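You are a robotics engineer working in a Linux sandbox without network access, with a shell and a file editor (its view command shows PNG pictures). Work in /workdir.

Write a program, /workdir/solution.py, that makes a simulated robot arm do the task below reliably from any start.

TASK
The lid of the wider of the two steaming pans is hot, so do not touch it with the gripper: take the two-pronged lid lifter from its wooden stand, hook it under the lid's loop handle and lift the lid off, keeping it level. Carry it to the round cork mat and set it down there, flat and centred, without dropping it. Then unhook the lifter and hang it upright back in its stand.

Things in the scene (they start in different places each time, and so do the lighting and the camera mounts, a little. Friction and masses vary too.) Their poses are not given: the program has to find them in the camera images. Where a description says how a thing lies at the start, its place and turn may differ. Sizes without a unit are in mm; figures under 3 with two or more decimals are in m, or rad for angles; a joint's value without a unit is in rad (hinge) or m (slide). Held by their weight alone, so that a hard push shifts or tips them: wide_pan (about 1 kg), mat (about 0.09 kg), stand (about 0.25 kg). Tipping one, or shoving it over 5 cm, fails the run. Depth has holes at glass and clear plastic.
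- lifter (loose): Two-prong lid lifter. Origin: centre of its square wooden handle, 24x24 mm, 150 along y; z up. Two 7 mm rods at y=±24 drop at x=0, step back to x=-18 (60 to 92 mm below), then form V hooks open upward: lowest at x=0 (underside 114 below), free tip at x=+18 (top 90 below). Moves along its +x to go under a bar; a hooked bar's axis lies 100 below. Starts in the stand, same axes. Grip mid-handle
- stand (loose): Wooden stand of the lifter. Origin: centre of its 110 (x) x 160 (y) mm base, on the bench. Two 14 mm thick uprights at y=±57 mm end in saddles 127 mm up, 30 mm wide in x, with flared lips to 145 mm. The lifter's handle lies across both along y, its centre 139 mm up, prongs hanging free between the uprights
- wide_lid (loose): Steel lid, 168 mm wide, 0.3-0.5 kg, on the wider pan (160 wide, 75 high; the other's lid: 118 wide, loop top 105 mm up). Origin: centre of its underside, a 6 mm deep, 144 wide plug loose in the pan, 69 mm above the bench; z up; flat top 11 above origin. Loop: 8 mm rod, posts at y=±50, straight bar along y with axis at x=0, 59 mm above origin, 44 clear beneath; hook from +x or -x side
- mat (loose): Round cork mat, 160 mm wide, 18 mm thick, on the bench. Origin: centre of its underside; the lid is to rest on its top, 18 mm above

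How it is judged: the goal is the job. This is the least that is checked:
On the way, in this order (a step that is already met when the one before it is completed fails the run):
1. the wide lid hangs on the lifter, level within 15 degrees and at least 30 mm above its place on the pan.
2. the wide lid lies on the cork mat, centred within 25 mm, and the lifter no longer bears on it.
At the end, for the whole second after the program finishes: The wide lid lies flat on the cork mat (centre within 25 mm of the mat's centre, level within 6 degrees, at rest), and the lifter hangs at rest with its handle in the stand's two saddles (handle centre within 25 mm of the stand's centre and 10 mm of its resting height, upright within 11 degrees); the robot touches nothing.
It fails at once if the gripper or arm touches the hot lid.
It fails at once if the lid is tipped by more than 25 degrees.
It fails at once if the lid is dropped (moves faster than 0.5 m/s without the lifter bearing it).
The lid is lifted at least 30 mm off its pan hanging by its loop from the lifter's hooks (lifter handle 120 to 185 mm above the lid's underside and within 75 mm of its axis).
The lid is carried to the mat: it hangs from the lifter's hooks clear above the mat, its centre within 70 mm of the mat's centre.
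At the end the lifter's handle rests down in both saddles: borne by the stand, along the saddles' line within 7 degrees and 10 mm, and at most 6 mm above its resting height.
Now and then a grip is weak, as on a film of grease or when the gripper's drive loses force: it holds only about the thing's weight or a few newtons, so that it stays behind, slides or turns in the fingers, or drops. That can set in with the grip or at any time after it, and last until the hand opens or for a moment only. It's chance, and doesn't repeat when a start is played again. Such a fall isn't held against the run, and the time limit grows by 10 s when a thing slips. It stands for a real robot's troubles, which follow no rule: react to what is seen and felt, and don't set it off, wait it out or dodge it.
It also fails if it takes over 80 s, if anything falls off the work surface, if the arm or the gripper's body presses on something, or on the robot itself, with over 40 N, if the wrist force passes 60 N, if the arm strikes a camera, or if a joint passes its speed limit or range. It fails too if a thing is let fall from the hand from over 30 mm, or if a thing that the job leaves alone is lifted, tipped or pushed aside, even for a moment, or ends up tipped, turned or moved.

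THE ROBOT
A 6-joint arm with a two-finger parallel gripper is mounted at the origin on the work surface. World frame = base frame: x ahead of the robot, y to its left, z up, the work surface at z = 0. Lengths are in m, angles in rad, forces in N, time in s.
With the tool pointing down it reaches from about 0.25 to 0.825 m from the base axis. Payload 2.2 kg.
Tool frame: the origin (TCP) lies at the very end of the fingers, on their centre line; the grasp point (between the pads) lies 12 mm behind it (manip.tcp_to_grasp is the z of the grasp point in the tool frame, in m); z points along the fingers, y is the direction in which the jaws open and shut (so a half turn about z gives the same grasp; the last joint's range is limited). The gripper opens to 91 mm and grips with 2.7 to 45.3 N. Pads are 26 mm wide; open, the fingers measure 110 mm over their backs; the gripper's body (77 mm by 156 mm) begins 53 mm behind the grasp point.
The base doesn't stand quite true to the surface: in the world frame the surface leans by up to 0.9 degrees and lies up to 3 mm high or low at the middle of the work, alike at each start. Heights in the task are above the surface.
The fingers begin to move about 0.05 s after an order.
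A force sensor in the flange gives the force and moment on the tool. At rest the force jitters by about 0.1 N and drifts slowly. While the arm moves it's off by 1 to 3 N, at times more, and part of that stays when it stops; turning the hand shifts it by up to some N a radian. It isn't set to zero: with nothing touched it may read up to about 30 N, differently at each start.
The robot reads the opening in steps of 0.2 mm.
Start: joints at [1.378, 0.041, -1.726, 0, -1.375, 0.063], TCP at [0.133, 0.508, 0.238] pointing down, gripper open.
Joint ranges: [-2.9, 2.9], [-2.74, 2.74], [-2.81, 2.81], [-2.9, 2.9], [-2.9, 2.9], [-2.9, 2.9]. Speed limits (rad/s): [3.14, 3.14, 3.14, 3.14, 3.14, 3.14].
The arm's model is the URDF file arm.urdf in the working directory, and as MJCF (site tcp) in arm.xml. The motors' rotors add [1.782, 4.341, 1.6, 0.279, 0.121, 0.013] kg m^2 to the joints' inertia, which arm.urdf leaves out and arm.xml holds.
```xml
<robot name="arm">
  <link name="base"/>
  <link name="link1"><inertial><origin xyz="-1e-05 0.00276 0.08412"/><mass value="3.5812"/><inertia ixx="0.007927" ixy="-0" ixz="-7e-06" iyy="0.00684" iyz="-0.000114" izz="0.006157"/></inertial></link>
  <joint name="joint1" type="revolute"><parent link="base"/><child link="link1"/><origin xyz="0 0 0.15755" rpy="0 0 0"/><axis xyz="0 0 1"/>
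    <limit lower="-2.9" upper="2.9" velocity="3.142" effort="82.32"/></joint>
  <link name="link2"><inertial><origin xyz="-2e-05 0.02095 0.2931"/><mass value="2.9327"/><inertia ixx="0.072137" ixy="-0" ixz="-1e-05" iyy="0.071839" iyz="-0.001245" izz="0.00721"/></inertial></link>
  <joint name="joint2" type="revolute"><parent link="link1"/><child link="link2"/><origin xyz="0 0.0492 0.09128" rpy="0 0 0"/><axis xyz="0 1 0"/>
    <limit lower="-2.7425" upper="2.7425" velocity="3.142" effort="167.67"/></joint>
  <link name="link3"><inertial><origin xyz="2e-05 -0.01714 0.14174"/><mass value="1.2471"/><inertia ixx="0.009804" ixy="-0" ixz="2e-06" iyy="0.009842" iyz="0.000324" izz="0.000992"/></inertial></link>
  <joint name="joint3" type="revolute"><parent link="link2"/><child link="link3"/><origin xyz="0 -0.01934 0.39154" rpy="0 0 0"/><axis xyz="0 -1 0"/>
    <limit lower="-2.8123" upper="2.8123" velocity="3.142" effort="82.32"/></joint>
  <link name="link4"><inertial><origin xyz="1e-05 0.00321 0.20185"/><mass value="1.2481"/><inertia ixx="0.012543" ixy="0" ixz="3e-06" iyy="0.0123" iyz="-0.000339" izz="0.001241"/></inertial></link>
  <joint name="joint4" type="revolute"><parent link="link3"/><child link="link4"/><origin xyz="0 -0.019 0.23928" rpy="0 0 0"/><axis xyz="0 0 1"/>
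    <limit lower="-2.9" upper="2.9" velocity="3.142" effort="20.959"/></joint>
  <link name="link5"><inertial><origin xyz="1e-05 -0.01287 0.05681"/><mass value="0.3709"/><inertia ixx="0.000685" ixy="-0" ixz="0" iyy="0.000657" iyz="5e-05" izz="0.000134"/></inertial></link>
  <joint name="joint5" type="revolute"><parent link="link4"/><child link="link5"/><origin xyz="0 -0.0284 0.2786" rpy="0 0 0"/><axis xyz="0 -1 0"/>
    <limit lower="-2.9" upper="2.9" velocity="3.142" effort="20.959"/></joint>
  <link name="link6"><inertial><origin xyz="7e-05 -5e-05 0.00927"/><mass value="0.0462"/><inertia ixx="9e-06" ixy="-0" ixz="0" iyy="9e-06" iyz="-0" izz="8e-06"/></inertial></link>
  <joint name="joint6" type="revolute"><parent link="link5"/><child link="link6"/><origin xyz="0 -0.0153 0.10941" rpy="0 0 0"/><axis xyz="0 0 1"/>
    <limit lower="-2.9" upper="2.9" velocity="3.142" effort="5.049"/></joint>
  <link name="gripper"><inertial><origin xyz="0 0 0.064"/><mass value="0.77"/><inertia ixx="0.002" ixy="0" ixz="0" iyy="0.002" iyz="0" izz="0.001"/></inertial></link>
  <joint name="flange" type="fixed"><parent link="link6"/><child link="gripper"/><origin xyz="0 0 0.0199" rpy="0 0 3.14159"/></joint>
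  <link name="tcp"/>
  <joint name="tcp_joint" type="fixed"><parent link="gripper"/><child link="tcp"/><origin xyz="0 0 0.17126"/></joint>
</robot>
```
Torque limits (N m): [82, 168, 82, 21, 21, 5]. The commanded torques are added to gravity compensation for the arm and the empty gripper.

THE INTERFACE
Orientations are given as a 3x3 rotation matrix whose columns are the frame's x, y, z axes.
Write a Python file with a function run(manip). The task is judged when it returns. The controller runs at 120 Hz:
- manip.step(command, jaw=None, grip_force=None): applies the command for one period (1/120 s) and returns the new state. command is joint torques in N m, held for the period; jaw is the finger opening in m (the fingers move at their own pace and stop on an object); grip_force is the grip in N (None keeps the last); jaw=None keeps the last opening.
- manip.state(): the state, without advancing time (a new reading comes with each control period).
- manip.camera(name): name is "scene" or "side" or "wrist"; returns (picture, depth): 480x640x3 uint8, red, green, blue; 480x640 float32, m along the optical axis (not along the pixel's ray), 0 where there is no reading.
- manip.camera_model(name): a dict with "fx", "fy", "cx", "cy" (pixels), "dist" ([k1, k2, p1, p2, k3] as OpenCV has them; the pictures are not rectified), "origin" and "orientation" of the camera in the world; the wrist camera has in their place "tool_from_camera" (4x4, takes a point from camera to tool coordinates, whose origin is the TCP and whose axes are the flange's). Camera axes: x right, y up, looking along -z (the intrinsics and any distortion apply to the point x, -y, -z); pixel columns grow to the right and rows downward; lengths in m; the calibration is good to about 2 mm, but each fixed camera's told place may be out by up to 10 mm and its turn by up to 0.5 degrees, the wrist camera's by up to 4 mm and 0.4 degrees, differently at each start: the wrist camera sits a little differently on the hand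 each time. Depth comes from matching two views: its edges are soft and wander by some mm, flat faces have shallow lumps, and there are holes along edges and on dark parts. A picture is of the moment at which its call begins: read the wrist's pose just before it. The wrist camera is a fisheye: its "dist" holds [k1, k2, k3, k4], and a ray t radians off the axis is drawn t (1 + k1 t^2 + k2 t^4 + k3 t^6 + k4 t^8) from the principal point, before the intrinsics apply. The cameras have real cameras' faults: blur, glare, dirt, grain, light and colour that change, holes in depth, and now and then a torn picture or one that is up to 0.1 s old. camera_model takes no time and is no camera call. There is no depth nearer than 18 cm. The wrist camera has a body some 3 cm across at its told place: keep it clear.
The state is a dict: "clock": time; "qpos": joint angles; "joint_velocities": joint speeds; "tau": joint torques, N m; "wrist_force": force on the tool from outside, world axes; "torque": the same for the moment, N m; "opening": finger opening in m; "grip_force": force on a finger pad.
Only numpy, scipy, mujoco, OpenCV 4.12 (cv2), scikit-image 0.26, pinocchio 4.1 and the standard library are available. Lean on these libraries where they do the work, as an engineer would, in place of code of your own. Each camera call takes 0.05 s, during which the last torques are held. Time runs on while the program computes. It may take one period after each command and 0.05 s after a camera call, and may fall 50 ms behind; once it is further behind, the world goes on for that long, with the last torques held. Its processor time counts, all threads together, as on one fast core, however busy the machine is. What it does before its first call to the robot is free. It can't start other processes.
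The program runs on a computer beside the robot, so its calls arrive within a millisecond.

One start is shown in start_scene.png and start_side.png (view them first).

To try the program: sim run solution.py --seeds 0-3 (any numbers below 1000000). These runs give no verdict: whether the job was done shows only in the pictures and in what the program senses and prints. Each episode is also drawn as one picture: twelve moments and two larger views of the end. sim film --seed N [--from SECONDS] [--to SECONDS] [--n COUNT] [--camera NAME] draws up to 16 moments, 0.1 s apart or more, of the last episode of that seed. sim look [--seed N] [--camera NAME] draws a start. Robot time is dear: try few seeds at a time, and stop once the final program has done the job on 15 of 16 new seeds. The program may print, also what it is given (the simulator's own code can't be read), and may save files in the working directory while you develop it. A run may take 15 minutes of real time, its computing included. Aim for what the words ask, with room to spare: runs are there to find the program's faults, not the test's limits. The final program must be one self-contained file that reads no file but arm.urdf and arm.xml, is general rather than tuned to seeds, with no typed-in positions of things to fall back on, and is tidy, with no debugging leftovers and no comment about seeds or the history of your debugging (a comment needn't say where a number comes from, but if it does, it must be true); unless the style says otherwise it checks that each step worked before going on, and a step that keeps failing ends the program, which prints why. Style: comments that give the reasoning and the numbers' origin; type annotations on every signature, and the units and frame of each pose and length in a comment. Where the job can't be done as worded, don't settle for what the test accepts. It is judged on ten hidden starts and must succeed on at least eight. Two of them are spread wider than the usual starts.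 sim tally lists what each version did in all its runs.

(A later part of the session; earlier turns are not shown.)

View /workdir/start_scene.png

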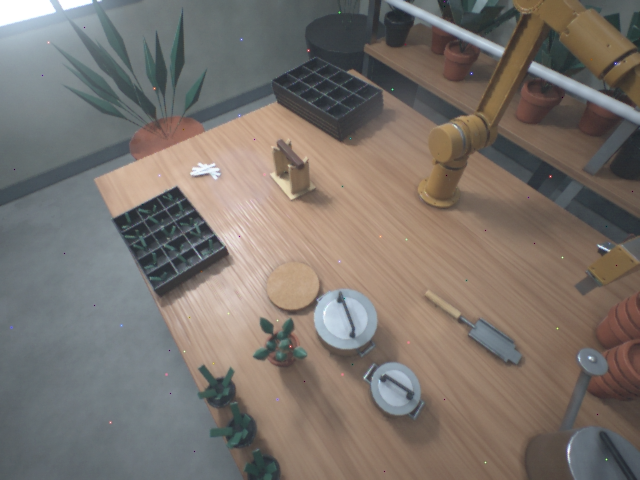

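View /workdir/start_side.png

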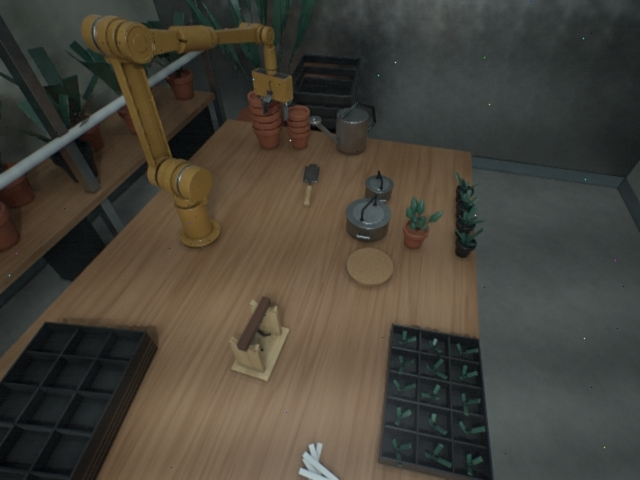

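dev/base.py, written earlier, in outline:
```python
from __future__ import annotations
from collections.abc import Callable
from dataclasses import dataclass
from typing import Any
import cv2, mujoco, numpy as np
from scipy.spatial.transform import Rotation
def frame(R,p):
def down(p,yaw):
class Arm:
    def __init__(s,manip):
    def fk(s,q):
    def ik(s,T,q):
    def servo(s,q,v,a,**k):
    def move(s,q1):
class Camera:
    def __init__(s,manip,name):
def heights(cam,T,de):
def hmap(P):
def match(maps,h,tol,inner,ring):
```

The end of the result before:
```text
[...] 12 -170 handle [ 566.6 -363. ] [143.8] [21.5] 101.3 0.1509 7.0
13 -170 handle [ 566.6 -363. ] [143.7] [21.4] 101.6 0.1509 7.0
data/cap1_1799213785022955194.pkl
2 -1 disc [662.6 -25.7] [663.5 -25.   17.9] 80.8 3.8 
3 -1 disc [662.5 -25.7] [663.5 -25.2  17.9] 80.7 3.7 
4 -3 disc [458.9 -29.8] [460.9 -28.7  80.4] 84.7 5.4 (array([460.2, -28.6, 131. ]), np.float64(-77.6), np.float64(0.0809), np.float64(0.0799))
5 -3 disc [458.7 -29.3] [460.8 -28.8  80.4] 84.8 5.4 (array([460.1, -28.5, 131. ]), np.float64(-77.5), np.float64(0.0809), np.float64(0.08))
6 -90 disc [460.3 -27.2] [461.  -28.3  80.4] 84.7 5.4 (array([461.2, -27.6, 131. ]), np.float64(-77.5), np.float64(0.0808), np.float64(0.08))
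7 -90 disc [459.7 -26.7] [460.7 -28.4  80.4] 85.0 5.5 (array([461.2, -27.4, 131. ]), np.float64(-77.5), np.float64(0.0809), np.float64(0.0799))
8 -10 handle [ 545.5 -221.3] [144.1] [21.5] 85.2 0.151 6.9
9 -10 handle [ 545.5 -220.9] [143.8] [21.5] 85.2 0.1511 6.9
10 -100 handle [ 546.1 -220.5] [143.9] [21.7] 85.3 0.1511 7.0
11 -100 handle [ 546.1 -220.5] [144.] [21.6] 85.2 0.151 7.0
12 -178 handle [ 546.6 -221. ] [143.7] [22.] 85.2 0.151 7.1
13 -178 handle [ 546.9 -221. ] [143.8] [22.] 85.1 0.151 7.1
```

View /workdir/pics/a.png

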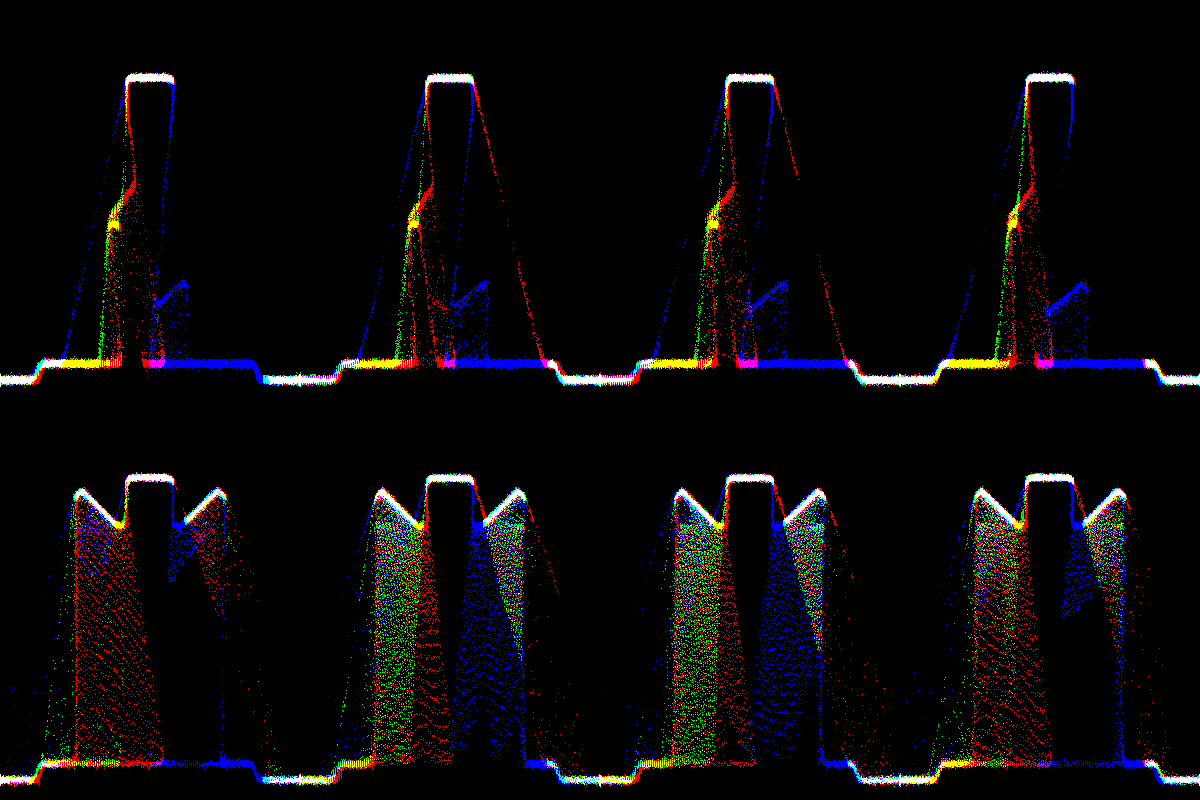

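```bash
cd /workdir; cat > dev/nom.py <<'EOF'
import sys,pickle,time; sys.path.insert(0,'/workdir/dev')
from base import *
def run(manip):
    arm=Arm(manip); cams={n:Camera(manip,n) for n in ('scene','side','wrist')}; shots=[]; tags=[]
    def shot(n,tag=''):
        m=cams[n].model; tool=arm.fk(manip.state()['qpos']); T=tool@m['tool_from_camera'] if n=='wrist' else frame(m['orientation'],m['origin'])
        im,de=manip.camera(n); shots.append((n,tool,T,im,de)); tags.append(tag)
        if tag:
            F=np.mean([manip.step(np.zeros(6))['wrist_force'] for _ in range(10)],0); s=manip.state(); print(tag,round(s['clock'],1),F.round(2),round(s['opening'],4),round(s['grip_force'],1))
        return T,de
    maps=[hmap(heights(cams[n],*shot(n))) for n in ('scene','side')]
    mat,lid,h=coarse(maps)
    def look(xy,yaw,z,back):
        q=arm.ik(down(np.r_[xy-back*np.array([np.cos(yaw),np.sin(yaw)]),z],yaw),arm.q); q[5]=np.clip(q[5],-2.8,2.8); arm.move(q); T,de=shot('wrist')
        P=heights(cams['wrist'],T,de); W=(cams['wrist'].rays*de[...,None])[de>0]@T[:3,:3].T+T[:3,3]; n=np.hypot(*(P[:,:2]-xy).T)<.11
        return P[n],np.median(W[n,2]-P[n,2])
    def line(p,yaw,T):
        A=arm.fk(arm.q); y0=np.arctan2(A[1,0],A[0,0]); dy=(yaw-y0+np.pi)%(2*np.pi)-np.pi; n=int(T/DT); Q=[arm.q]; t=np.arange(1,n+1)/n
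        for s in 10*t**3-15*t**4+6*t**5: Q.append(arm.ik(down(A[:3,3]+(p-A[:3,3])*s,y0+dy*s),Q[-1]))
        Q=np.array(Q); V=np.gradient(Q,DT,axis=0); Ac=np.gradient(V,DT,axis=0)
        for a in zip(Q,V,Ac): arm.servo(*a)
        for i in range(15): arm.servo(Q[-1],0*Q[0],0*Q[0])
        arm.I[:]=0; manip.step(np.zeros(6))
    def jaw(w,T):
        for i in range(int(T/DT)): arm.servo(arm.q,0*arm.q,0*arm.q,jaw=w,grip_force=40)
        arm.I[:]=0; manip.step(np.zeros(6))
    P,z=look(mat[1],np.arctan2(mat[1][1],mat[1][0]),.27,.055); M=np.r_[P[abs(P[:,2]-.018)<.006,:2].mean(0),z]
    P,z=look(lid[1],np.arctan2(lid[1][1],lid[1][0]),.27,.055); c=np.array(cv2.minEnclosingCircle(np.float32(P[abs(P[:,2]-.079)<.005,:2]))[0]); L=np.r_[c,z]
    B=P[(abs(P[:,2]-.13)<.008)&(np.hypot(*(P[:,:2]-c).T)<.06)]; u=np.linalg.svd(B[:,:2]-B[:,:2].mean(0),full_matrices=False)[2][0]; u*=-np.sign(u[1]); ly=np.arctan2(u[1],u[0])
    a=h[3]; az=np.arctan2(h[1][1],h[1][0]); a=az+(a-az+np.pi/2)%np.pi-np.pi/2; C=[]
    for y in (a+np.pi/2,a-np.pi/2):
        P,z=look(h[1],y,.26,.02); Q=P[abs(P[:,2]-.151)<.004]
        for k in range(3):
            u,v=np.linalg.svd(Q[:,:2]-Q[:,:2].mean(0),full_matrices=False)[2]; Q=Q[abs((Q[:,:2]-Q[:,:2].mean(0))@v)<.015]
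        u=-u*np.sign(u[1]); C.append(np.r_[np.percentile(Q[:,:2]@u,[1,99]).mean()*u+np.percentile(Q[:,:2]@v,[3,97]).mean()*v,z])
    S=np.mean(C,0); sy=np.arctan2(u[1],u[0]); X=lambda y:np.array([-np.sin(y),np.cos(y),0])
    b=P[(abs(P[:,2]-.078)<.003)&(abs((P[:,:2]-S[:2])@u)<.018)]; print('brace',len(b),np.median((b-S)@X(sy)))
    D=.020
    arm.move(arm.ik(down(S+UP*.2,sy),arm.q)); line(S+UP*(.139-D),sy,1.); shot('wrist','around'); jaw(0,.8); shot('wrist','gripped')
    line(S+UP*(.154-D),sy,.6); shot('wrist','raised'); line(S+UP*.3,sy,1.2); shot('wrist','up')
    line(L-.045*X(ly)+UP*.3,ly,2); shot('wrist','overlid'); line(L-.045*X(ly)+UP*(.204-D),ly,1.1); shot('wrist','beside'); line(L+UP*(.204-D),ly,.8); shot('wrist','under')
    line(L+UP*(.238-D),ly,1.); shot('wrist','taut'); line(L+UP*(.34-D),ly,1.2); shot('wrist','lifted'); shot('side'); shot('scene')
    line(M+UP*(.34-D),ly,2); shot('wrist','overmat'); line(M+UP*(.187-D),ly,1.4); shot('wrist','low'); line(M+UP*(.153-D),ly,1.); shot('wrist','set')
    line(M-.045*X(ly)+UP*(.153-D),ly,.8); shot('wrist','out'); line(M-.045*X(ly)+UP*.3,ly,1.2); line(S+UP*.3,sy,2); shot('wrist','overstand'); line(S+UP*(.15-D),sy,1.3); shot('wrist','near'); line(S+UP*(.1395-D),sy,.8); shot('wrist','seated')
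    jaw(.06,.5); line(S+UP*.26,sy,1.); shot('wrist','done')
    pickle.dump(dict(models={n:c.model for n,c in cams.items()},shots=shots,tags=tags,log=arm.log,coarse=(mat,lid,h)),open('data/nom_%d.pkl'%time.time_ns(),'wb'))
EOF
time sim run dev/nom.py --seeds 5-8
```

```text
seed 5: ran (36.01 s, 0.56 s of it while the program computed)
  peaks (forces smoothed over 0.04 s; joint_speed as a share of its limit): {'wrist_N': 6.93, 'joint_speed': 0.74}
  printed:
    brace 192 -0.020375057525207386
    around 9.4 [  4.07 -14.42  -1.27] 0.0913 0.0
    gripped 10.4 [  4.2  -14.74  -1.55] 0.0239 40.0
    raised 11.2 [  3.86 -14.82  -4.88] 0.0239 40.0
    up 12.7 [  3.62 -14.89  -5.11] 0.0239 40.0
    overlid 15.0 [  3.78 -14.95  -4.4 ] 0.0239 40.0
    beside 16.4 [  4.09 -14.85  -4.43] 0.0239 40.0
    under 17.4 [  3.43 -14.69  -4.52] 0.0239 40.0
    taut 18.7 [  4.   -14.42  -8.46] 0.0239 40.0
    lifted 20.2 [  3.99 -14.68  -8.6 ] 0.0239 40.0
    overmat 22.6 [  4.08 -14.77  -8.28] 0.0239 40.0
    low 24.2 [  4.07 -15.    -7.8 ] 0.0239 40.0
    set 25.5 [  4.38 -14.67  -4.23] 0.0239 40.0
    out 26.6 [  4.8  -14.44  -4.74] 0.0239 40.0
    overstand 30.2 [  3.85 -14.61  -4.45] 0.0239 40.0
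    near 31.8 [  3.58 -15.04  -4.44] 0.0239 40.0
    seated 32.9 [  3.54 -15.    -4.1 ] 0.0239 40.0
    done 34.6 [  3.75 -14.82  -2.8 ] 0.06 0.0
seed 6: stopped at 32.63 s: the force at the wrist passed 60 N (32.63 s, 0.47 s of it while the program computed)
  peaks (forces smoothed over 0.04 s; joint_speed as a share of its limit): {'wrist_N': 62.36, 'joint_speed': 0.74}
  printed:
    brace 252 -0.01704224073754811
    around 9.7 [-6.42  5.15  1.65] 0.0913 0.0
    gripped 10.6 [-6.4   4.92  1.7 ] 0.0239 40.0
    raised 11.5 [-6.76  5.46 -1.4 ] 0.0239 40.0
    up 13.0 [-6.69  5.79 -1.84] 0.0239 40.0
    overlid 15.2 [-5.4   5.36 -0.84] 0.0239 40.0
    beside 16.6 [-5.79  5.56 -0.65] 0.0239 40.0
    under 17.7 [-6.39  5.84 -1.27] 0.0239 40.0
    taut 19.0 [-5.97  5.51 -5.08] 0.0239 40.0
    lifted 20.4 [-5.92  6.04 -4.96] 0.0239 40.0
    overmat 22.8 [-6.62  5.6  -5.02] 0.0239 40.0
    low 24.5 [-5.82  5.29 -4.18] 0.0239 40.0
    set 25.8 [-5.55  6.09 -0.54] 0.0239 40.0
    out 26.8 [-5.49  5.87 -1.1 ] 0.0239 40.0
    overstand 30.5 [-6.7   6.13 -1.18] 0.0239 40.0
    near 32.0 [-7.11  5.86 -1.15] 0.0239 40.0
seed 7: ran (35.48 s, 0.6 s of it while the program computed)
  peaks (forces smoothed over 0.04 s; joint_speed as a share of its limit): {'wrist_N': 6.26, 'joint_speed': 0.74}
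  printed:
    brace 261 -0.016472034222296966
    around 8.9 [ -0.87 -10.65   1.38] 0.0913 0.0
    gripped 9.8 [ -0.77 -10.49   1.39] 0.0239 40.0
    raised 10.7 [ -0.82 -10.34  -2.09] 0.0239 40.0
    up 12.2 [ -0.89 -10.38  -2.3 ] 0.0239 40.0
    overlid 14.4 [ -1.36 -10.35  -1.99] 0.0239 40.0
    beside 15.8 [-1.51 -9.89 -1.26] 0.0239 40.0
    under 16.9 [-1.65 -9.61 -1.85] 0.0239 40.0
    taut 18.2 [-1.45 -9.68 -5.1 ] 0.0239 40.0
    lifted 19.6 [-1.11 -9.61 -5.2 ] 0.0239 40.0
    overmat 22.0 [-0.71 -9.99 -4.89] 0.0239 40.0
    low 23.7 [-1.39 -9.96 -4.79] 0.0239 40.0
    set 25.0 [-1.31 -9.99 -1.18] 0.0239 40.0
    out 26.0 [ -0.81 -10.15  -1.82] 0.0239 40.0
    overstand 29.6 [ -1.2  -10.    -1.51] 0.0239 40.0
    near 31.2 [ -0.75 -10.68  -1.4 ] 0.0239 40.0
    seated 32.3 [ -1.11 -10.46  -1.02] 0.0239 40.0
    done 34.1 [ -0.95 -10.76   0.35] 0.06 0.0
seed 8: ran (35.98 s, 0.53 s of it while the program computed)
  peaks (forces smoothed over 0.04 s; joint_speed as a share of its limit): {'wrist_N': 7.76, 'joint_speed': 0.74}
  printed:
    brace 201 -0.01668920129635377
    around 9.4 [3.24 8.13 7.79] 0.0913 0.0
    gripped 10.3 [3.09 8.   7.72] 0.0239 40.0
    raised 11.2 [3.13 8.23 4.5 ] 0.0239 40.0
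    up 12.7 [2.94 8.12 4.85] 0.0239 40.0
    overlid 15.0 [6.05 5.79 4.66] 0.0239 40.0
    beside 16.3 [6.02 6.02 5.14] 0.0239 40.0
    under 17.4 [5.77 6.74 5.04] 0.0239 40.0
    taut 18.7 [ 6.38  6.23 -0.01] 0.0239 40.0
    lifted 20.2 [ 5.61  6.2  -0.  ] 0.0239 40.0
    overmat 22.5 [5.89 5.6  0.79] 0.0239 40.0
    low 24.2 [5.96 6.05 1.19] 0.0239 40.0
    set 25.5 [5.89 6.2  5.52] 0.0239 40.0
    out 26.6 [6.73 6.01 5.  ] 0.0239 40.0
    overstand 30.2 [2.59 8.38 5.04] 0.0239 40.0
    near 31.8 [3.01 8.3  5.51] 0.0239 40.0
    seated 32.8 [2.45 7.89 5.36] 0.0239 40.0
    done 34.6 [2.71 8.69 7.4 ] 0.06 0.0
seed 5 drawn, picture: /workdir/pics/film_9_5.png
seed 6 drawn, picture: /workdir/pics/film_9_6.png
seed 7 drawn, picture: /workdir/pics/film_9_7.png
seed 8 drawn, picture: /workdir/pics/film_9_8.png
4 run

real	1m22.965s
user	0m0.055s
sys	0m0.010s
```

```bash
cd /workdir; ls data; cat > dev/v5.py <<'EOF'
import pickle,numpy as np,cv2,glob,sys
A=[]
for f in sorted(glob.glob('data/nom_*')):
    o=pickle.load(open(f,'rb')); r=[]
    for t in ('gripped','up','under','lifted','overstand'):
        n,tool,T,im,de=o['shots'][o['tags'].index(t)]; r.append(im[:420,170:470,::-1])
        if t=='lifted':
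            dd=cv2.applyColorMap(np.uint8(np.clip((de-.2)/.18,0,1)*255),cv2.COLORMAP_TURBO); dd[de==0]=0; r.append(dd[:420,170:470])
    A.append(np.hstack(r))
cv2.imwrite('pics/a.png',np.vstack(A))
L=np.array(o['log']); np.set_printoptions(precision=2,suppress=True,linewidth=200)
for r in L[(L[:,0]>17.3)&(L[:,0]<18.8)|(L[:,0]>31.7)&(L[:,0]<33.6)][::6]: print('%.2f'%r[0],r[1:7]*1e3,r[13:16],r[16]*1e3,r[17])
EOF
python3 dev/v5.py
```

View /workdir/pics/a.png

View /workdir/pics/film_9_6.png

```text
cap0.pkl
cap1_1799213782268745935.pkl
cap1_1799213782635263309.pkl
cap1_1799213782873984773.pkl
cap1_1799213785022955194.pkl
nom_1799213967932662785.pkl
nom_1799213968076068455.pkl
nom_1799213968878179333.pkl
17.42 [-0.23  0.15  0.13 -0.12 -0.53 -0.63] [5.76 6.67 5.17] 23.875 39.970160722732544
17.47 [-0.23  0.12  0.17 -0.12 -0.6  -0.64] [5.72 6.7  4.96] 23.875 39.970226883888245
17.52 [-0.23 -0.04  0.46 -0.12 -1.01 -0.63] [6.17 6.57 4.79] 23.875 39.970166087150574
17.57 [-0.23 -0.5   0.78 -0.14  0.1  -0.64] [5.52 6.57 4.38] 23.875 39.97056841850281
17.62 [-0.23 -0.67  0.34 -0.13  0.23 -0.63] [5.66 6.55 4.33] 23.875 39.97027516365051
17.67 [-0.24 -0.43  0.13 -0.13  0.14 -0.64] [5.67 6.67 4.55] 23.875 39.970276951789856
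17.72 [-0.23 -0.21  0.06 -0.13  0.09 -0.64] [5.92 6.59 4.38] 23.875 39.970237612724304
17.77 [-0.23 -0.14  0.02 -0.13  0.03 -0.63] [6.02 6.85 4.27] 23.875 39.97026443481445
17.82 [-0.23 -0.1   0.03 -0.13  0.02 -0.63] [6.15 6.51 3.83] 23.875 39.970407485961914
17.87 [-0.23 -0.03 -0.   -0.12 -0.   -0.64] [5.58 6.76 4.3 ] 23.875 39.970117807388306
17.92 [-0.23 -0.03  0.01 -0.13 -0.   -0.64] [6.02 5.83 4.06] 23.875 39.970271587371826
17.97 [-0.23 -0.01  0.01 -0.13  0.03 -0.63] [6.24 5.89 4.63] 23.875 39.97016966342926
18.02 [-0.16 -0.15  0.16 -0.08 -0.78 -0.64] [7.16 5.52 1.84] 23.875 39.96393084526062
18.07 [-0.24 -0.31  0.44 -0.22 -0.14 -0.67] [ 6.12  7.07 -0.51] 23.875 39.98011887073517
18.12 [-0.23 -0.3   0.49 -0.15  0.25 -0.64] [5.9  5.76 0.53] 23.875 39.978066086769104
18.17 [-0.24 -0.25  0.32 -0.19  0.2  -0.63] [6.15 6.44 0.86] 23.875 39.978121519088745
18.22 [-0.22 -0.24  0.23 -0.16  0.09 -0.63] [6.43 5.97 0.46] 23.875 39.9785578250885
18.27 [-0.23 -0.28  0.17 -0.17  0.13 -0.64] [6.38 6.1  0.17] 23.875 39.97892618179321
18.32 [-0.23 -0.41  0.08 -0.17  0.01 -0.63] [5.9  6.11 0.42] 23.875 39.978801012039185
18.37 [-0.23 -0.57  0.34 -0.18 -0.38 -0.63] [6.35 6.24 0.01] 23.875 39.97895658016205
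18.42 [-0.22 -0.58  0.38 -0.17 -0.47 -0.64] [ 6.36  6.12 -0.04] 23.875 39.978264570236206
18.47 [-0.2  -0.59  0.39 -0.2  -0.47 -0.64] [ 6.19  6.59 -0.25] 23.875 39.978466629981995
18.52 [ 0.02 -0.59  0.39 -0.17 -0.46 -0.63] [6.01 6.1  0.15] 23.875 39.978681206703186
18.71 [ 0.07 -0.59  0.38 -0.18 -0.47 -0.63] [6.2 6.3 0.1] 23.875 39.979108572006226
18.76 [ 0.07 -0.67  0.61 -0.18 -0.76 -0.63] [ 6.4   6.24 -0.07] 23.875 39.97893691062927
31.77 [ 0.07  0.28 -0.31 -0.08  0.31 -0.4 ] [3.12 8.45 5.34] 23.875 39.97014820575714
31.82 [ 0.08  0.31 -0.33 -0.08  0.37 -0.4 ] [3.05 8.21 5.55] 23.875 39.970266222953796
31.87 [ 0.07  0.44 -0.49 -0.08  0.68 -0.4 ] [3.   7.85 5.23] 23.875 39.97023403644562
31.92 [ 0.07  0.48 -0.47 -0.07  0.4  -0.4 ] [3.33 8.04 6.06] 23.875 39.96985673904419
31.97 [ 0.08  0.14  0.04 -0.07 -0.17 -0.4 ] [3.42 8.31 5.11] 23.875 39.970144629478455
32.02 [ 0.07 -0.11  0.3  -0.08 -0.23 -0.4 ] [3.12 8.27 5.21] 23.875 39.970237612724304
32.07 [ 0.07 -0.19  0.36 -0.08 -0.18 -0.4 ] [2.99 8.26 5.36] 23.875 39.97020363807678
32.12 [ 0.07 -0.15  0.28 -0.08 -0.12 -0.4 ] [2.74 8.42 5.08] 23.875 39.97023046016693
32.17 [ 0.07 -0.12  0.2  -0.08 -0.13 -0.4 ] [2.71 8.06 5.3 ] 23.875 39.9702787399292
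32.22 [ 0.07 -0.13  0.16 -0.08 -0.05 -0.4 ] [2.84 8.03 5.81] 23.875 39.97023046016693
32.27 [ 0.07 -0.09  0.05 -0.08  0.   -0.4 ] [3.18 8.21 5.67] 23.875 39.97008919715881
32.32 [ 0.07 -0.03  0.01 -0.08  0.01 -0.4 ] [3.05 8.27 5.75] 23.875 39.97017860412598
32.37 [ 0.08  0.01  0.   -0.08  0.06 -0.4 ] [2.72 8.17 5.14] 23.875 39.97020900249481
32.42 [ 0.07  0.12 -0.19 -0.08  0.12 -0.41] [2.74 7.92 5.19] 23.875 39.97022867202759
32.47 [ 0.07  0.27 -0.45 -0.08  0.51 -0.4 ] [2.56 7.85 5.23] 23.875 39.97014284133911
32.52 [ 0.07  0.36 -0.54 -0.08  0.71 -0.4 ] [2.64 8.26 5.46] 23.875 39.97007489204407
32.57 [ 0.07  0.38 -0.56 -0.08  0.74 -0.4 ] [2.76 8.03 5.25] 23.875 39.97020184993744
32.62 [ 0.07  0.38 -0.57 -0.08  0.74 -0.4 ] [2.36 8.15 5.31] 23.875 39.97021436691284
32.67 [ 0.07  0.37 -0.56 -0.08  0.74 -0.4 ] [2.27 8.33 5.35] 23.875 39.97025907039642
32.86 [ 0.07  0.38 -0.57 -0.08  0.74 -0.4 ] [2.45 8.01 5.08] 23.875 39.97018575668335
32.91 [ 0.07  0.43 -0.64 -0.06  0.74 -0.39] [2.39 7.98 7.49] 24.639000000000003 0.0
32.96 [ 0.07  0.41 -0.61 -0.06  0.75 -0.4 ] [2.27 8.17 7.37] 28.268 0.0
33.01 [ 0.06  0.47 -0.69 -0.05  0.74 -0.4 ] [2.26 8.33 7.99] 33.234 0.0
33.06 [ 0.08  0.47 -0.68 -0.05  0.74 -0.4 ] [2.63 8.17 7.82] 38.582 0.0
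33.11 [ 0.08  0.44 -0.64 -0.05  0.74 -0.4 ] [2.65 8.32 7.61] 43.93000000000001 0.0
33.16 [ 0.07  0.45 -0.66 -0.05  0.74 -0.4 ] [2.74 8.41 7.79] 49.469 0.0
33.21 [ 0.06  0.47 -0.67 -0.05  0.74 -0.4 ] [2.48 8.22 7.87] 55.008 0.0
33.26 [ 0.07  0.39 -0.69 -0.05  0.73 -0.4 ] [2.65 8.04 7.73] 58.255 0.0
33.31 [ 0.08  0.25 -0.52 -0.05  0.75 -0.4 ] [2.72 8.13 8.26] 59.401 0.0
33.37 [ 0.08  0.16 -0.35 -0.05  0.69 -0.4 ] [2.76 8.02 7.93] 59.783 0.0
33.42 [ 0.07 -0.27  0.18 -0.06 -0.18 -0.4 ] [2.5  8.31 7.34] 59.974 0.0
33.47 [ 0.07 -0.34  0.39 -0.06 -0.72 -0.4 ] [3.07 8.42 6.95] 59.974 0.0
33.52 [ 0.08 -0.27  0.25 -0.06 -0.39 -0.4 ] [2.93 8.4  6.6 ] 59.974 0.0
33.57 [ 0.08 -0.11  0.15 -0.06 -0.24 -0.4 ] [3.26 8.31 6.86] 59.974 0.0
```

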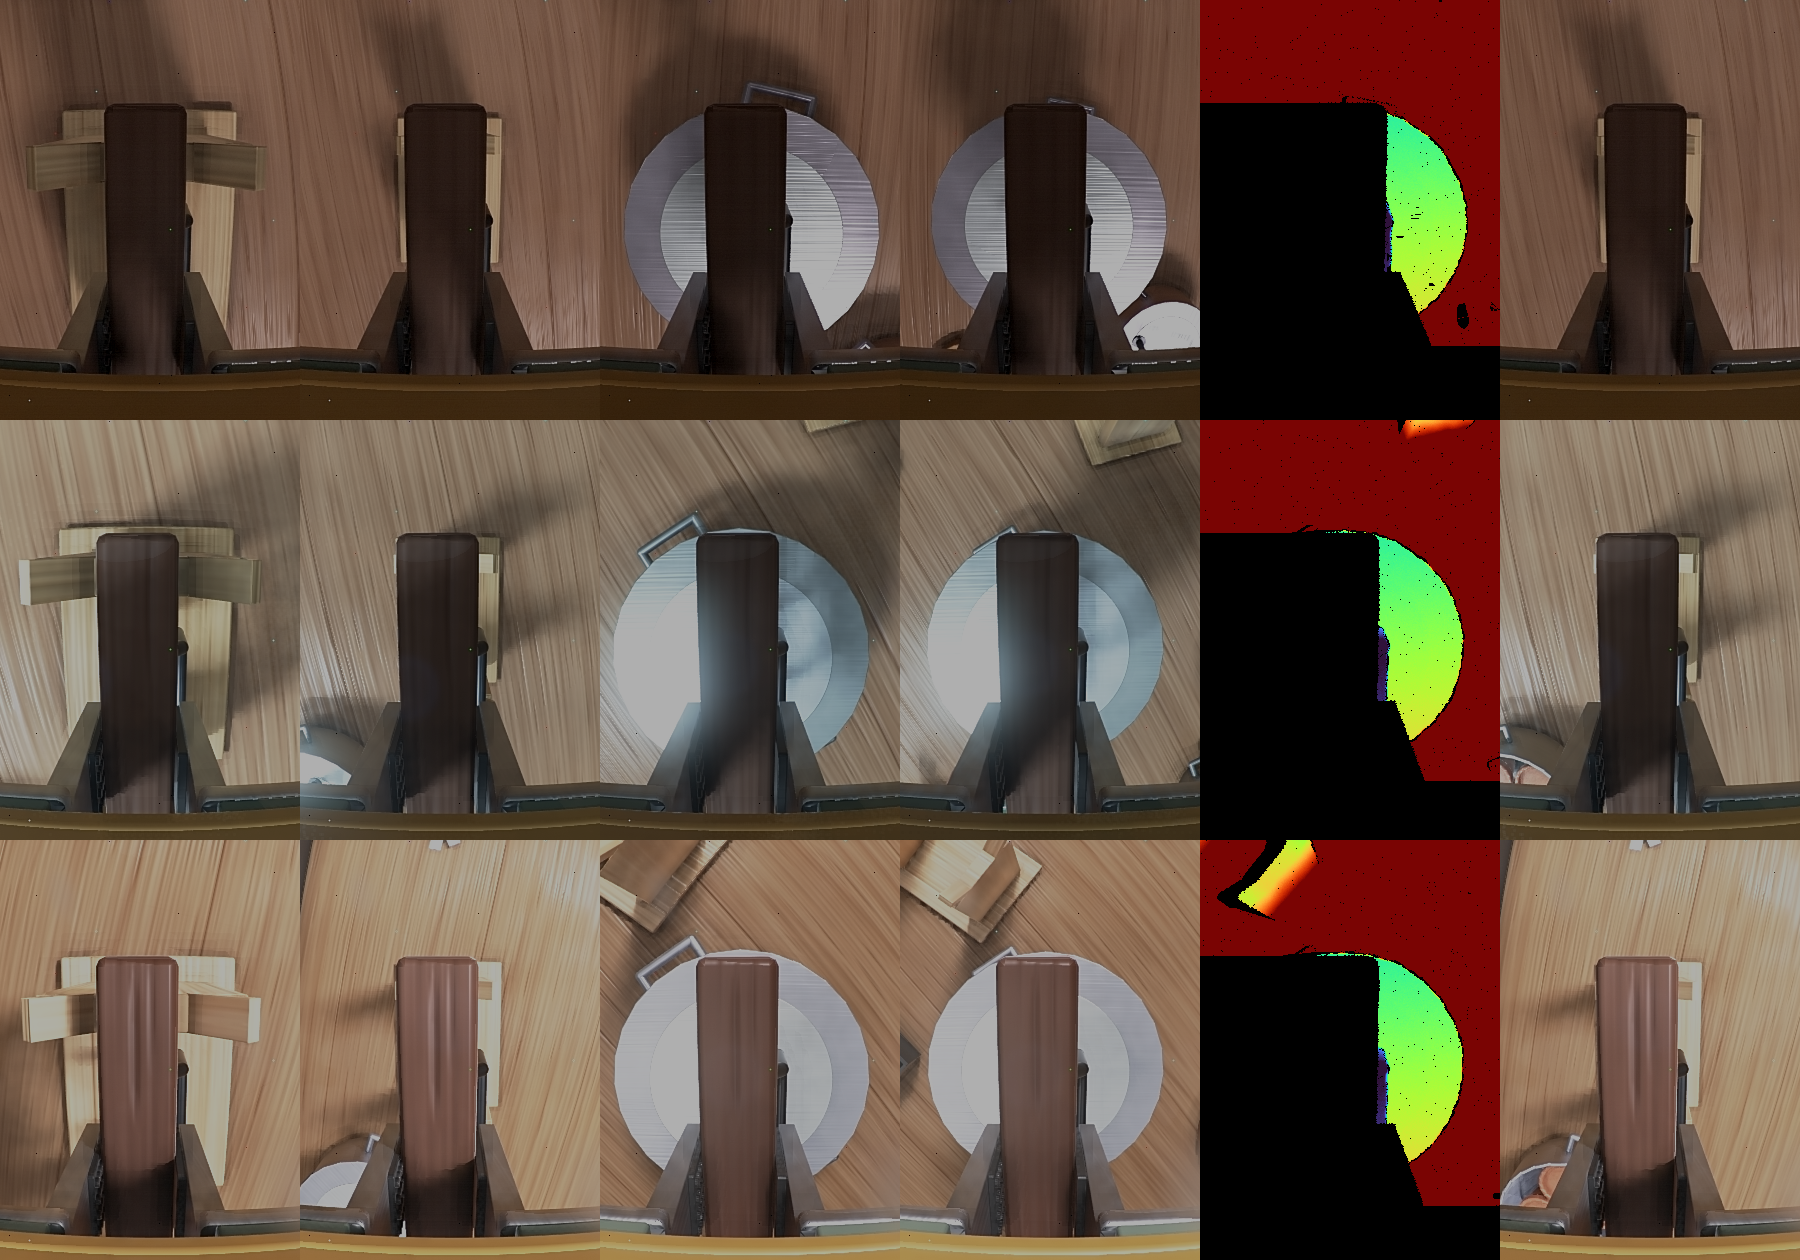

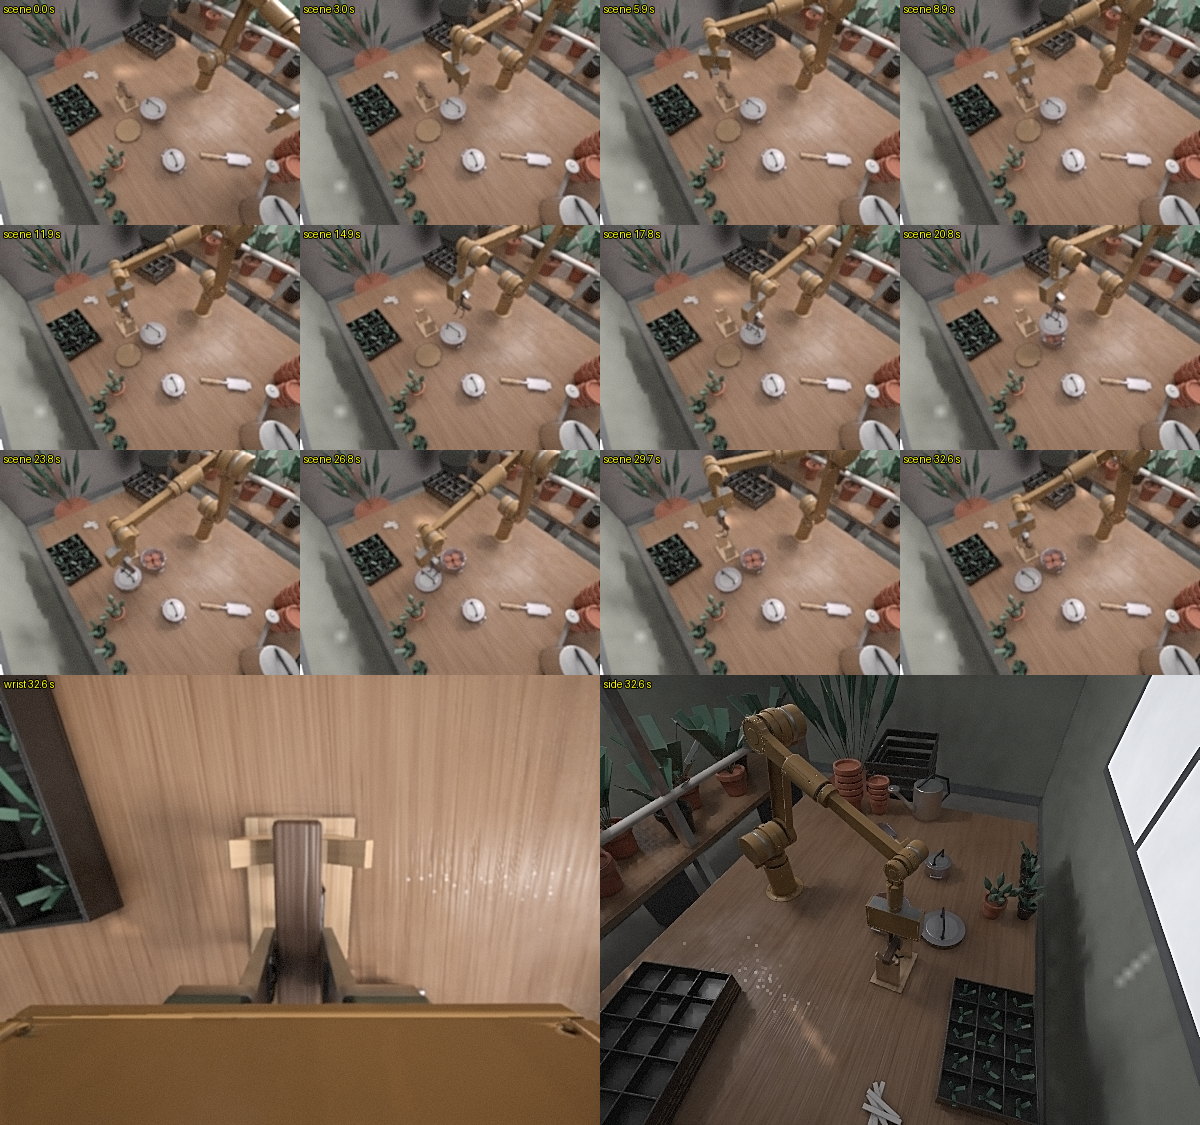

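```bash
cd /workdir; sim film --seed 6 --from 10.5 --to 32.5 --n 12 --camera wrist
```

```text
picture: /workdir/pics/part_0_6.png
```

View /workdir/pics/part_0_6.png

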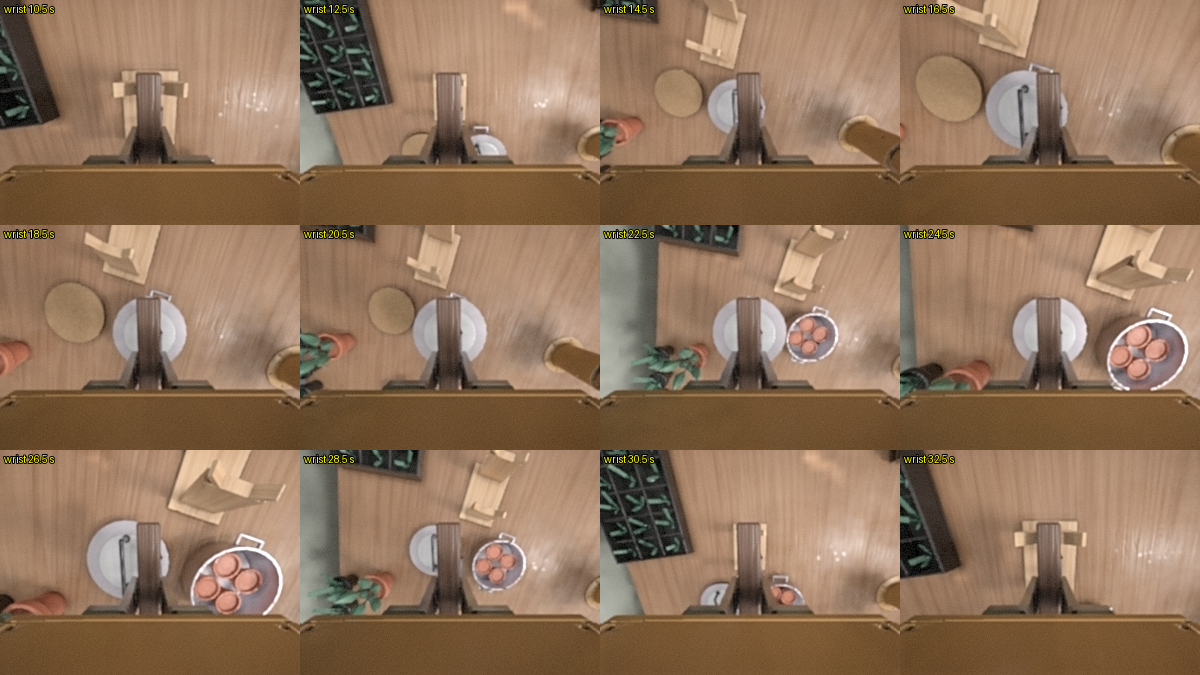

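```bash
cd /workdir; cat > dev/drop.py <<'EOF'
import mujoco,numpy as np
np.set_printoptions(precision=2,suppress=True,linewidth=200)
pts=[(0,-.012),(0,-.042),(-.018,-.06),(-.018,-.092),(0,-.1105),(.018,-.0935)]
rods=''.join(f'<geom type="capsule" size=".0035" density="7800" fromto="{a[0]} {y} {a[1]} {b[0]} {y} {b[1]}"/>' for y in(-.024,.024) for a,b in zip(pts,pts[1:]))
xml=f'''<mujoco><option timestep=".001" cone="elliptic"/><default><geom friction=".5" solref=".004 1"/></default><worldbody><geom type="plane" size="1 1 .1"/>
<body name="l"><freejoint/><geom type="box" size=".012 .075 .012" mass=".1"/>{rods}<geom type="capsule" size=".003" density="7800" fromto="-.018 -.024 -.064 -.018 .024 -.064"/></body>
<body name="d"><freejoint/><geom type="cylinder" size=".072 .003" pos="0 0 .003" mass=".15"/><geom type="cylinder" size=".084 .0025" pos="0 0 .0085" mass=".2"/>
<geom type="capsule" size=".004" mass=".02" fromto="0 -.05 .059 0 .05 .059"/><geom type="capsule" size=".004" mass=".01" fromto="0 -.05 .011 0 -.05 .059"/><geom type="capsule" size=".004" mass=".01" fromto="0 .05 .011 0 .05 .059"/></body></worldbody></mujoco>'''
m=mujoco.MjModel.from_xml_string(xml); print(m.body_mass,m.body_ipos); rng=np.random.default_rng(0)
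for lid in (0,1):
  for k in range(12):
    d=mujoco.MjData(m); h=rng.uniform(.02,.15)
    d.qpos[:3]=[0,0,h+.159]; d.qpos[7:10]=[0 if lid else .6,0,h if lid else 0]; v=rng.normal(0,.1,2); d.qvel[:2]=v; d.qvel[6:8]=v*lid; d.qvel[3:6]=rng.normal(0,.3,3)
    mujoco.mj_step(m,d,3000); R=d.xmat[1].reshape(3,3); Rd=d.xmat[2].reshape(3,3)
    print(lid,round(h,2),(Rd.T@(d.xpos[1]-d.xpos[2]*lid))*1e3,'x',Rd.T@R[:,0],'y',Rd.T@R[:,1],'z',Rd.T@R[:,2],'lidup',Rd[2,2].round(2))
EOF
python3 dev/drop.py
```

```text
[0.   0.21 0.39] [[ 0.    0.    0.  ]
 [-0.    0.   -0.04]
 [ 0.    0.    0.01]]
0 0.1 [-130.06   10.98   13.47] x [-0.13 -0.    0.99] y [-0.  1. -0.] z [-0.99 -0.   -0.13] lidup 1.0
0 0.1 [ -98.06 -133.77   13.47] x [-0.08 -0.11  0.99] y [-0.81  0.58 -0.  ] z [-0.58 -0.81 -0.13] lidup 1.0
0 0.13 [-141.95  -90.81   13.47] x [-0.12 -0.06  0.99] y [-0.47  0.88 -0.  ] z [-0.87 -0.47 -0.13] lidup 1.0
0 0.06 [-109.41   83.3    13.47] x [-0.1   0.08  0.99] y [0.61 0.79 0.  ] z [-0.78  0.61 -0.13] lidup 1.0
0 0.1 [-117.8  -125.97   13.47] x [-0.08 -0.1   0.99] y [-0.78  0.62  0.  ] z [-0.62 -0.78 -0.13] lidup 1.0
0 0.11 [-147.61    5.79   13.47] x [-0.13  0.    0.99] y [ 0.04  1.   -0.  ] z [-0.99  0.04 -0.13] lidup 1.0
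0 0.08 [-138.84   81.95   13.47] x [-0.12  0.06  0.99] y [0.48 0.88 0.  ] z [-0.87  0.47 -0.13] lidup 1.0
0 0.1 [134.7   12.44  13.02] x [-0.09 -0.01 -1.  ] y [-0.07  1.    0.  ] z [ 0.99  0.07 -0.09] lidup 1.0
0 0.03 [158.54 -23.99  13.02] x [-0.09  0.02 -1.  ] y [0.2  0.98 0.  ] z [ 0.98 -0.2  -0.09] lidup 1.0
0 0.06 [-121.65   54.28   13.47] x [-0.12  0.05  0.99] y [ 0.39  0.92 -0.  ] z [-0.91  0.39 -0.13] lidup 1.0
0 0.07 [-152.31   31.11   13.47] x [-0.13  0.01  0.99] y [ 0.07  1.   -0.  ] z [-0.99  0.07 -0.13] lidup 1.0
0 0.05 [144.84  34.6   13.02] x [-0.09 -0.03 -1.  ] y [-0.32  0.95 -0.  ] z [ 0.94  0.32 -0.09] lidup 1.0
1 0.08 [-136.01    8.1    14.9 ] x [-0.28  0.02  0.96] y [ 0.06  1.   -0.  ] z [-0.96  0.06 -0.28] lidup 1.0
1 0.12 [ 20.47  -1.04 123.74] x [ 0.99 -0.   -0.15] y [0. 1. 0.] z [ 0.15 -0.    0.99] lidup 1.0
1 0.11 [-114.37  -51.69   14.9 ] x [-0.23 -0.16  0.96] y [-0.56  0.83  0.  ] z [-0.8  -0.53 -0.28] lidup 1.0
1 0.02 [ 19.28  -2.83 124.02] x [ 0.99 -0.   -0.13] y [0. 1. 0.] z [ 0.13 -0.    0.99] lidup 1.0
1 0.14 [-138.84   14.64   14.9 ] x [-0.27  0.06  0.96] y [0.21 0.98 0.  ] z [-0.94  0.2  -0.28] lidup 1.0
1 0.05 [-137.17    5.75   14.9 ] x [-0.28  0.01  0.96] y [ 0.05  1.   -0.  ] z [-0.96  0.05 -0.28] lidup 1.0
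1 0.1 [-132.52   -1.96   14.9 ] x [-0.28 -0.    0.96] y [-0.01  1.   -0.  ] z [-0.96 -0.01 -0.28] lidup 1.0
1 0.14 [-135.66   -5.03   14.9 ] x [-0.28 -0.02  0.96] y [-0.08  1.    0.  ] z [-0.96 -0.08 -0.28] lidup 1.0
1 0.15 [-67.29  27.35  30.59] x [-0.03  0.02  1.  ] y [0.52 0.86 0.  ] z [-0.86  0.52 -0.03] lidup 1.0
1 0.04 [-131.16    2.95   14.9 ] x [-0.28  0.01  0.96] y [0.02 1.   0.  ] z [-0.96  0.02 -0.28] lidup 1.0
1 0.06 [-132.3    1.8   14.9] x [-0.28 -0.    0.96] y [-0.01  1.    0.  ] z [-0.96 -0.01 -0.28] lidup 1.0
1 0.09 [-139.65   -0.85   14.9 ] x [-0.28 -0.01  0.96] y [-0.04  1.    0.  ] z [-0.96 -0.03 -0.28] lidup 1.0
```

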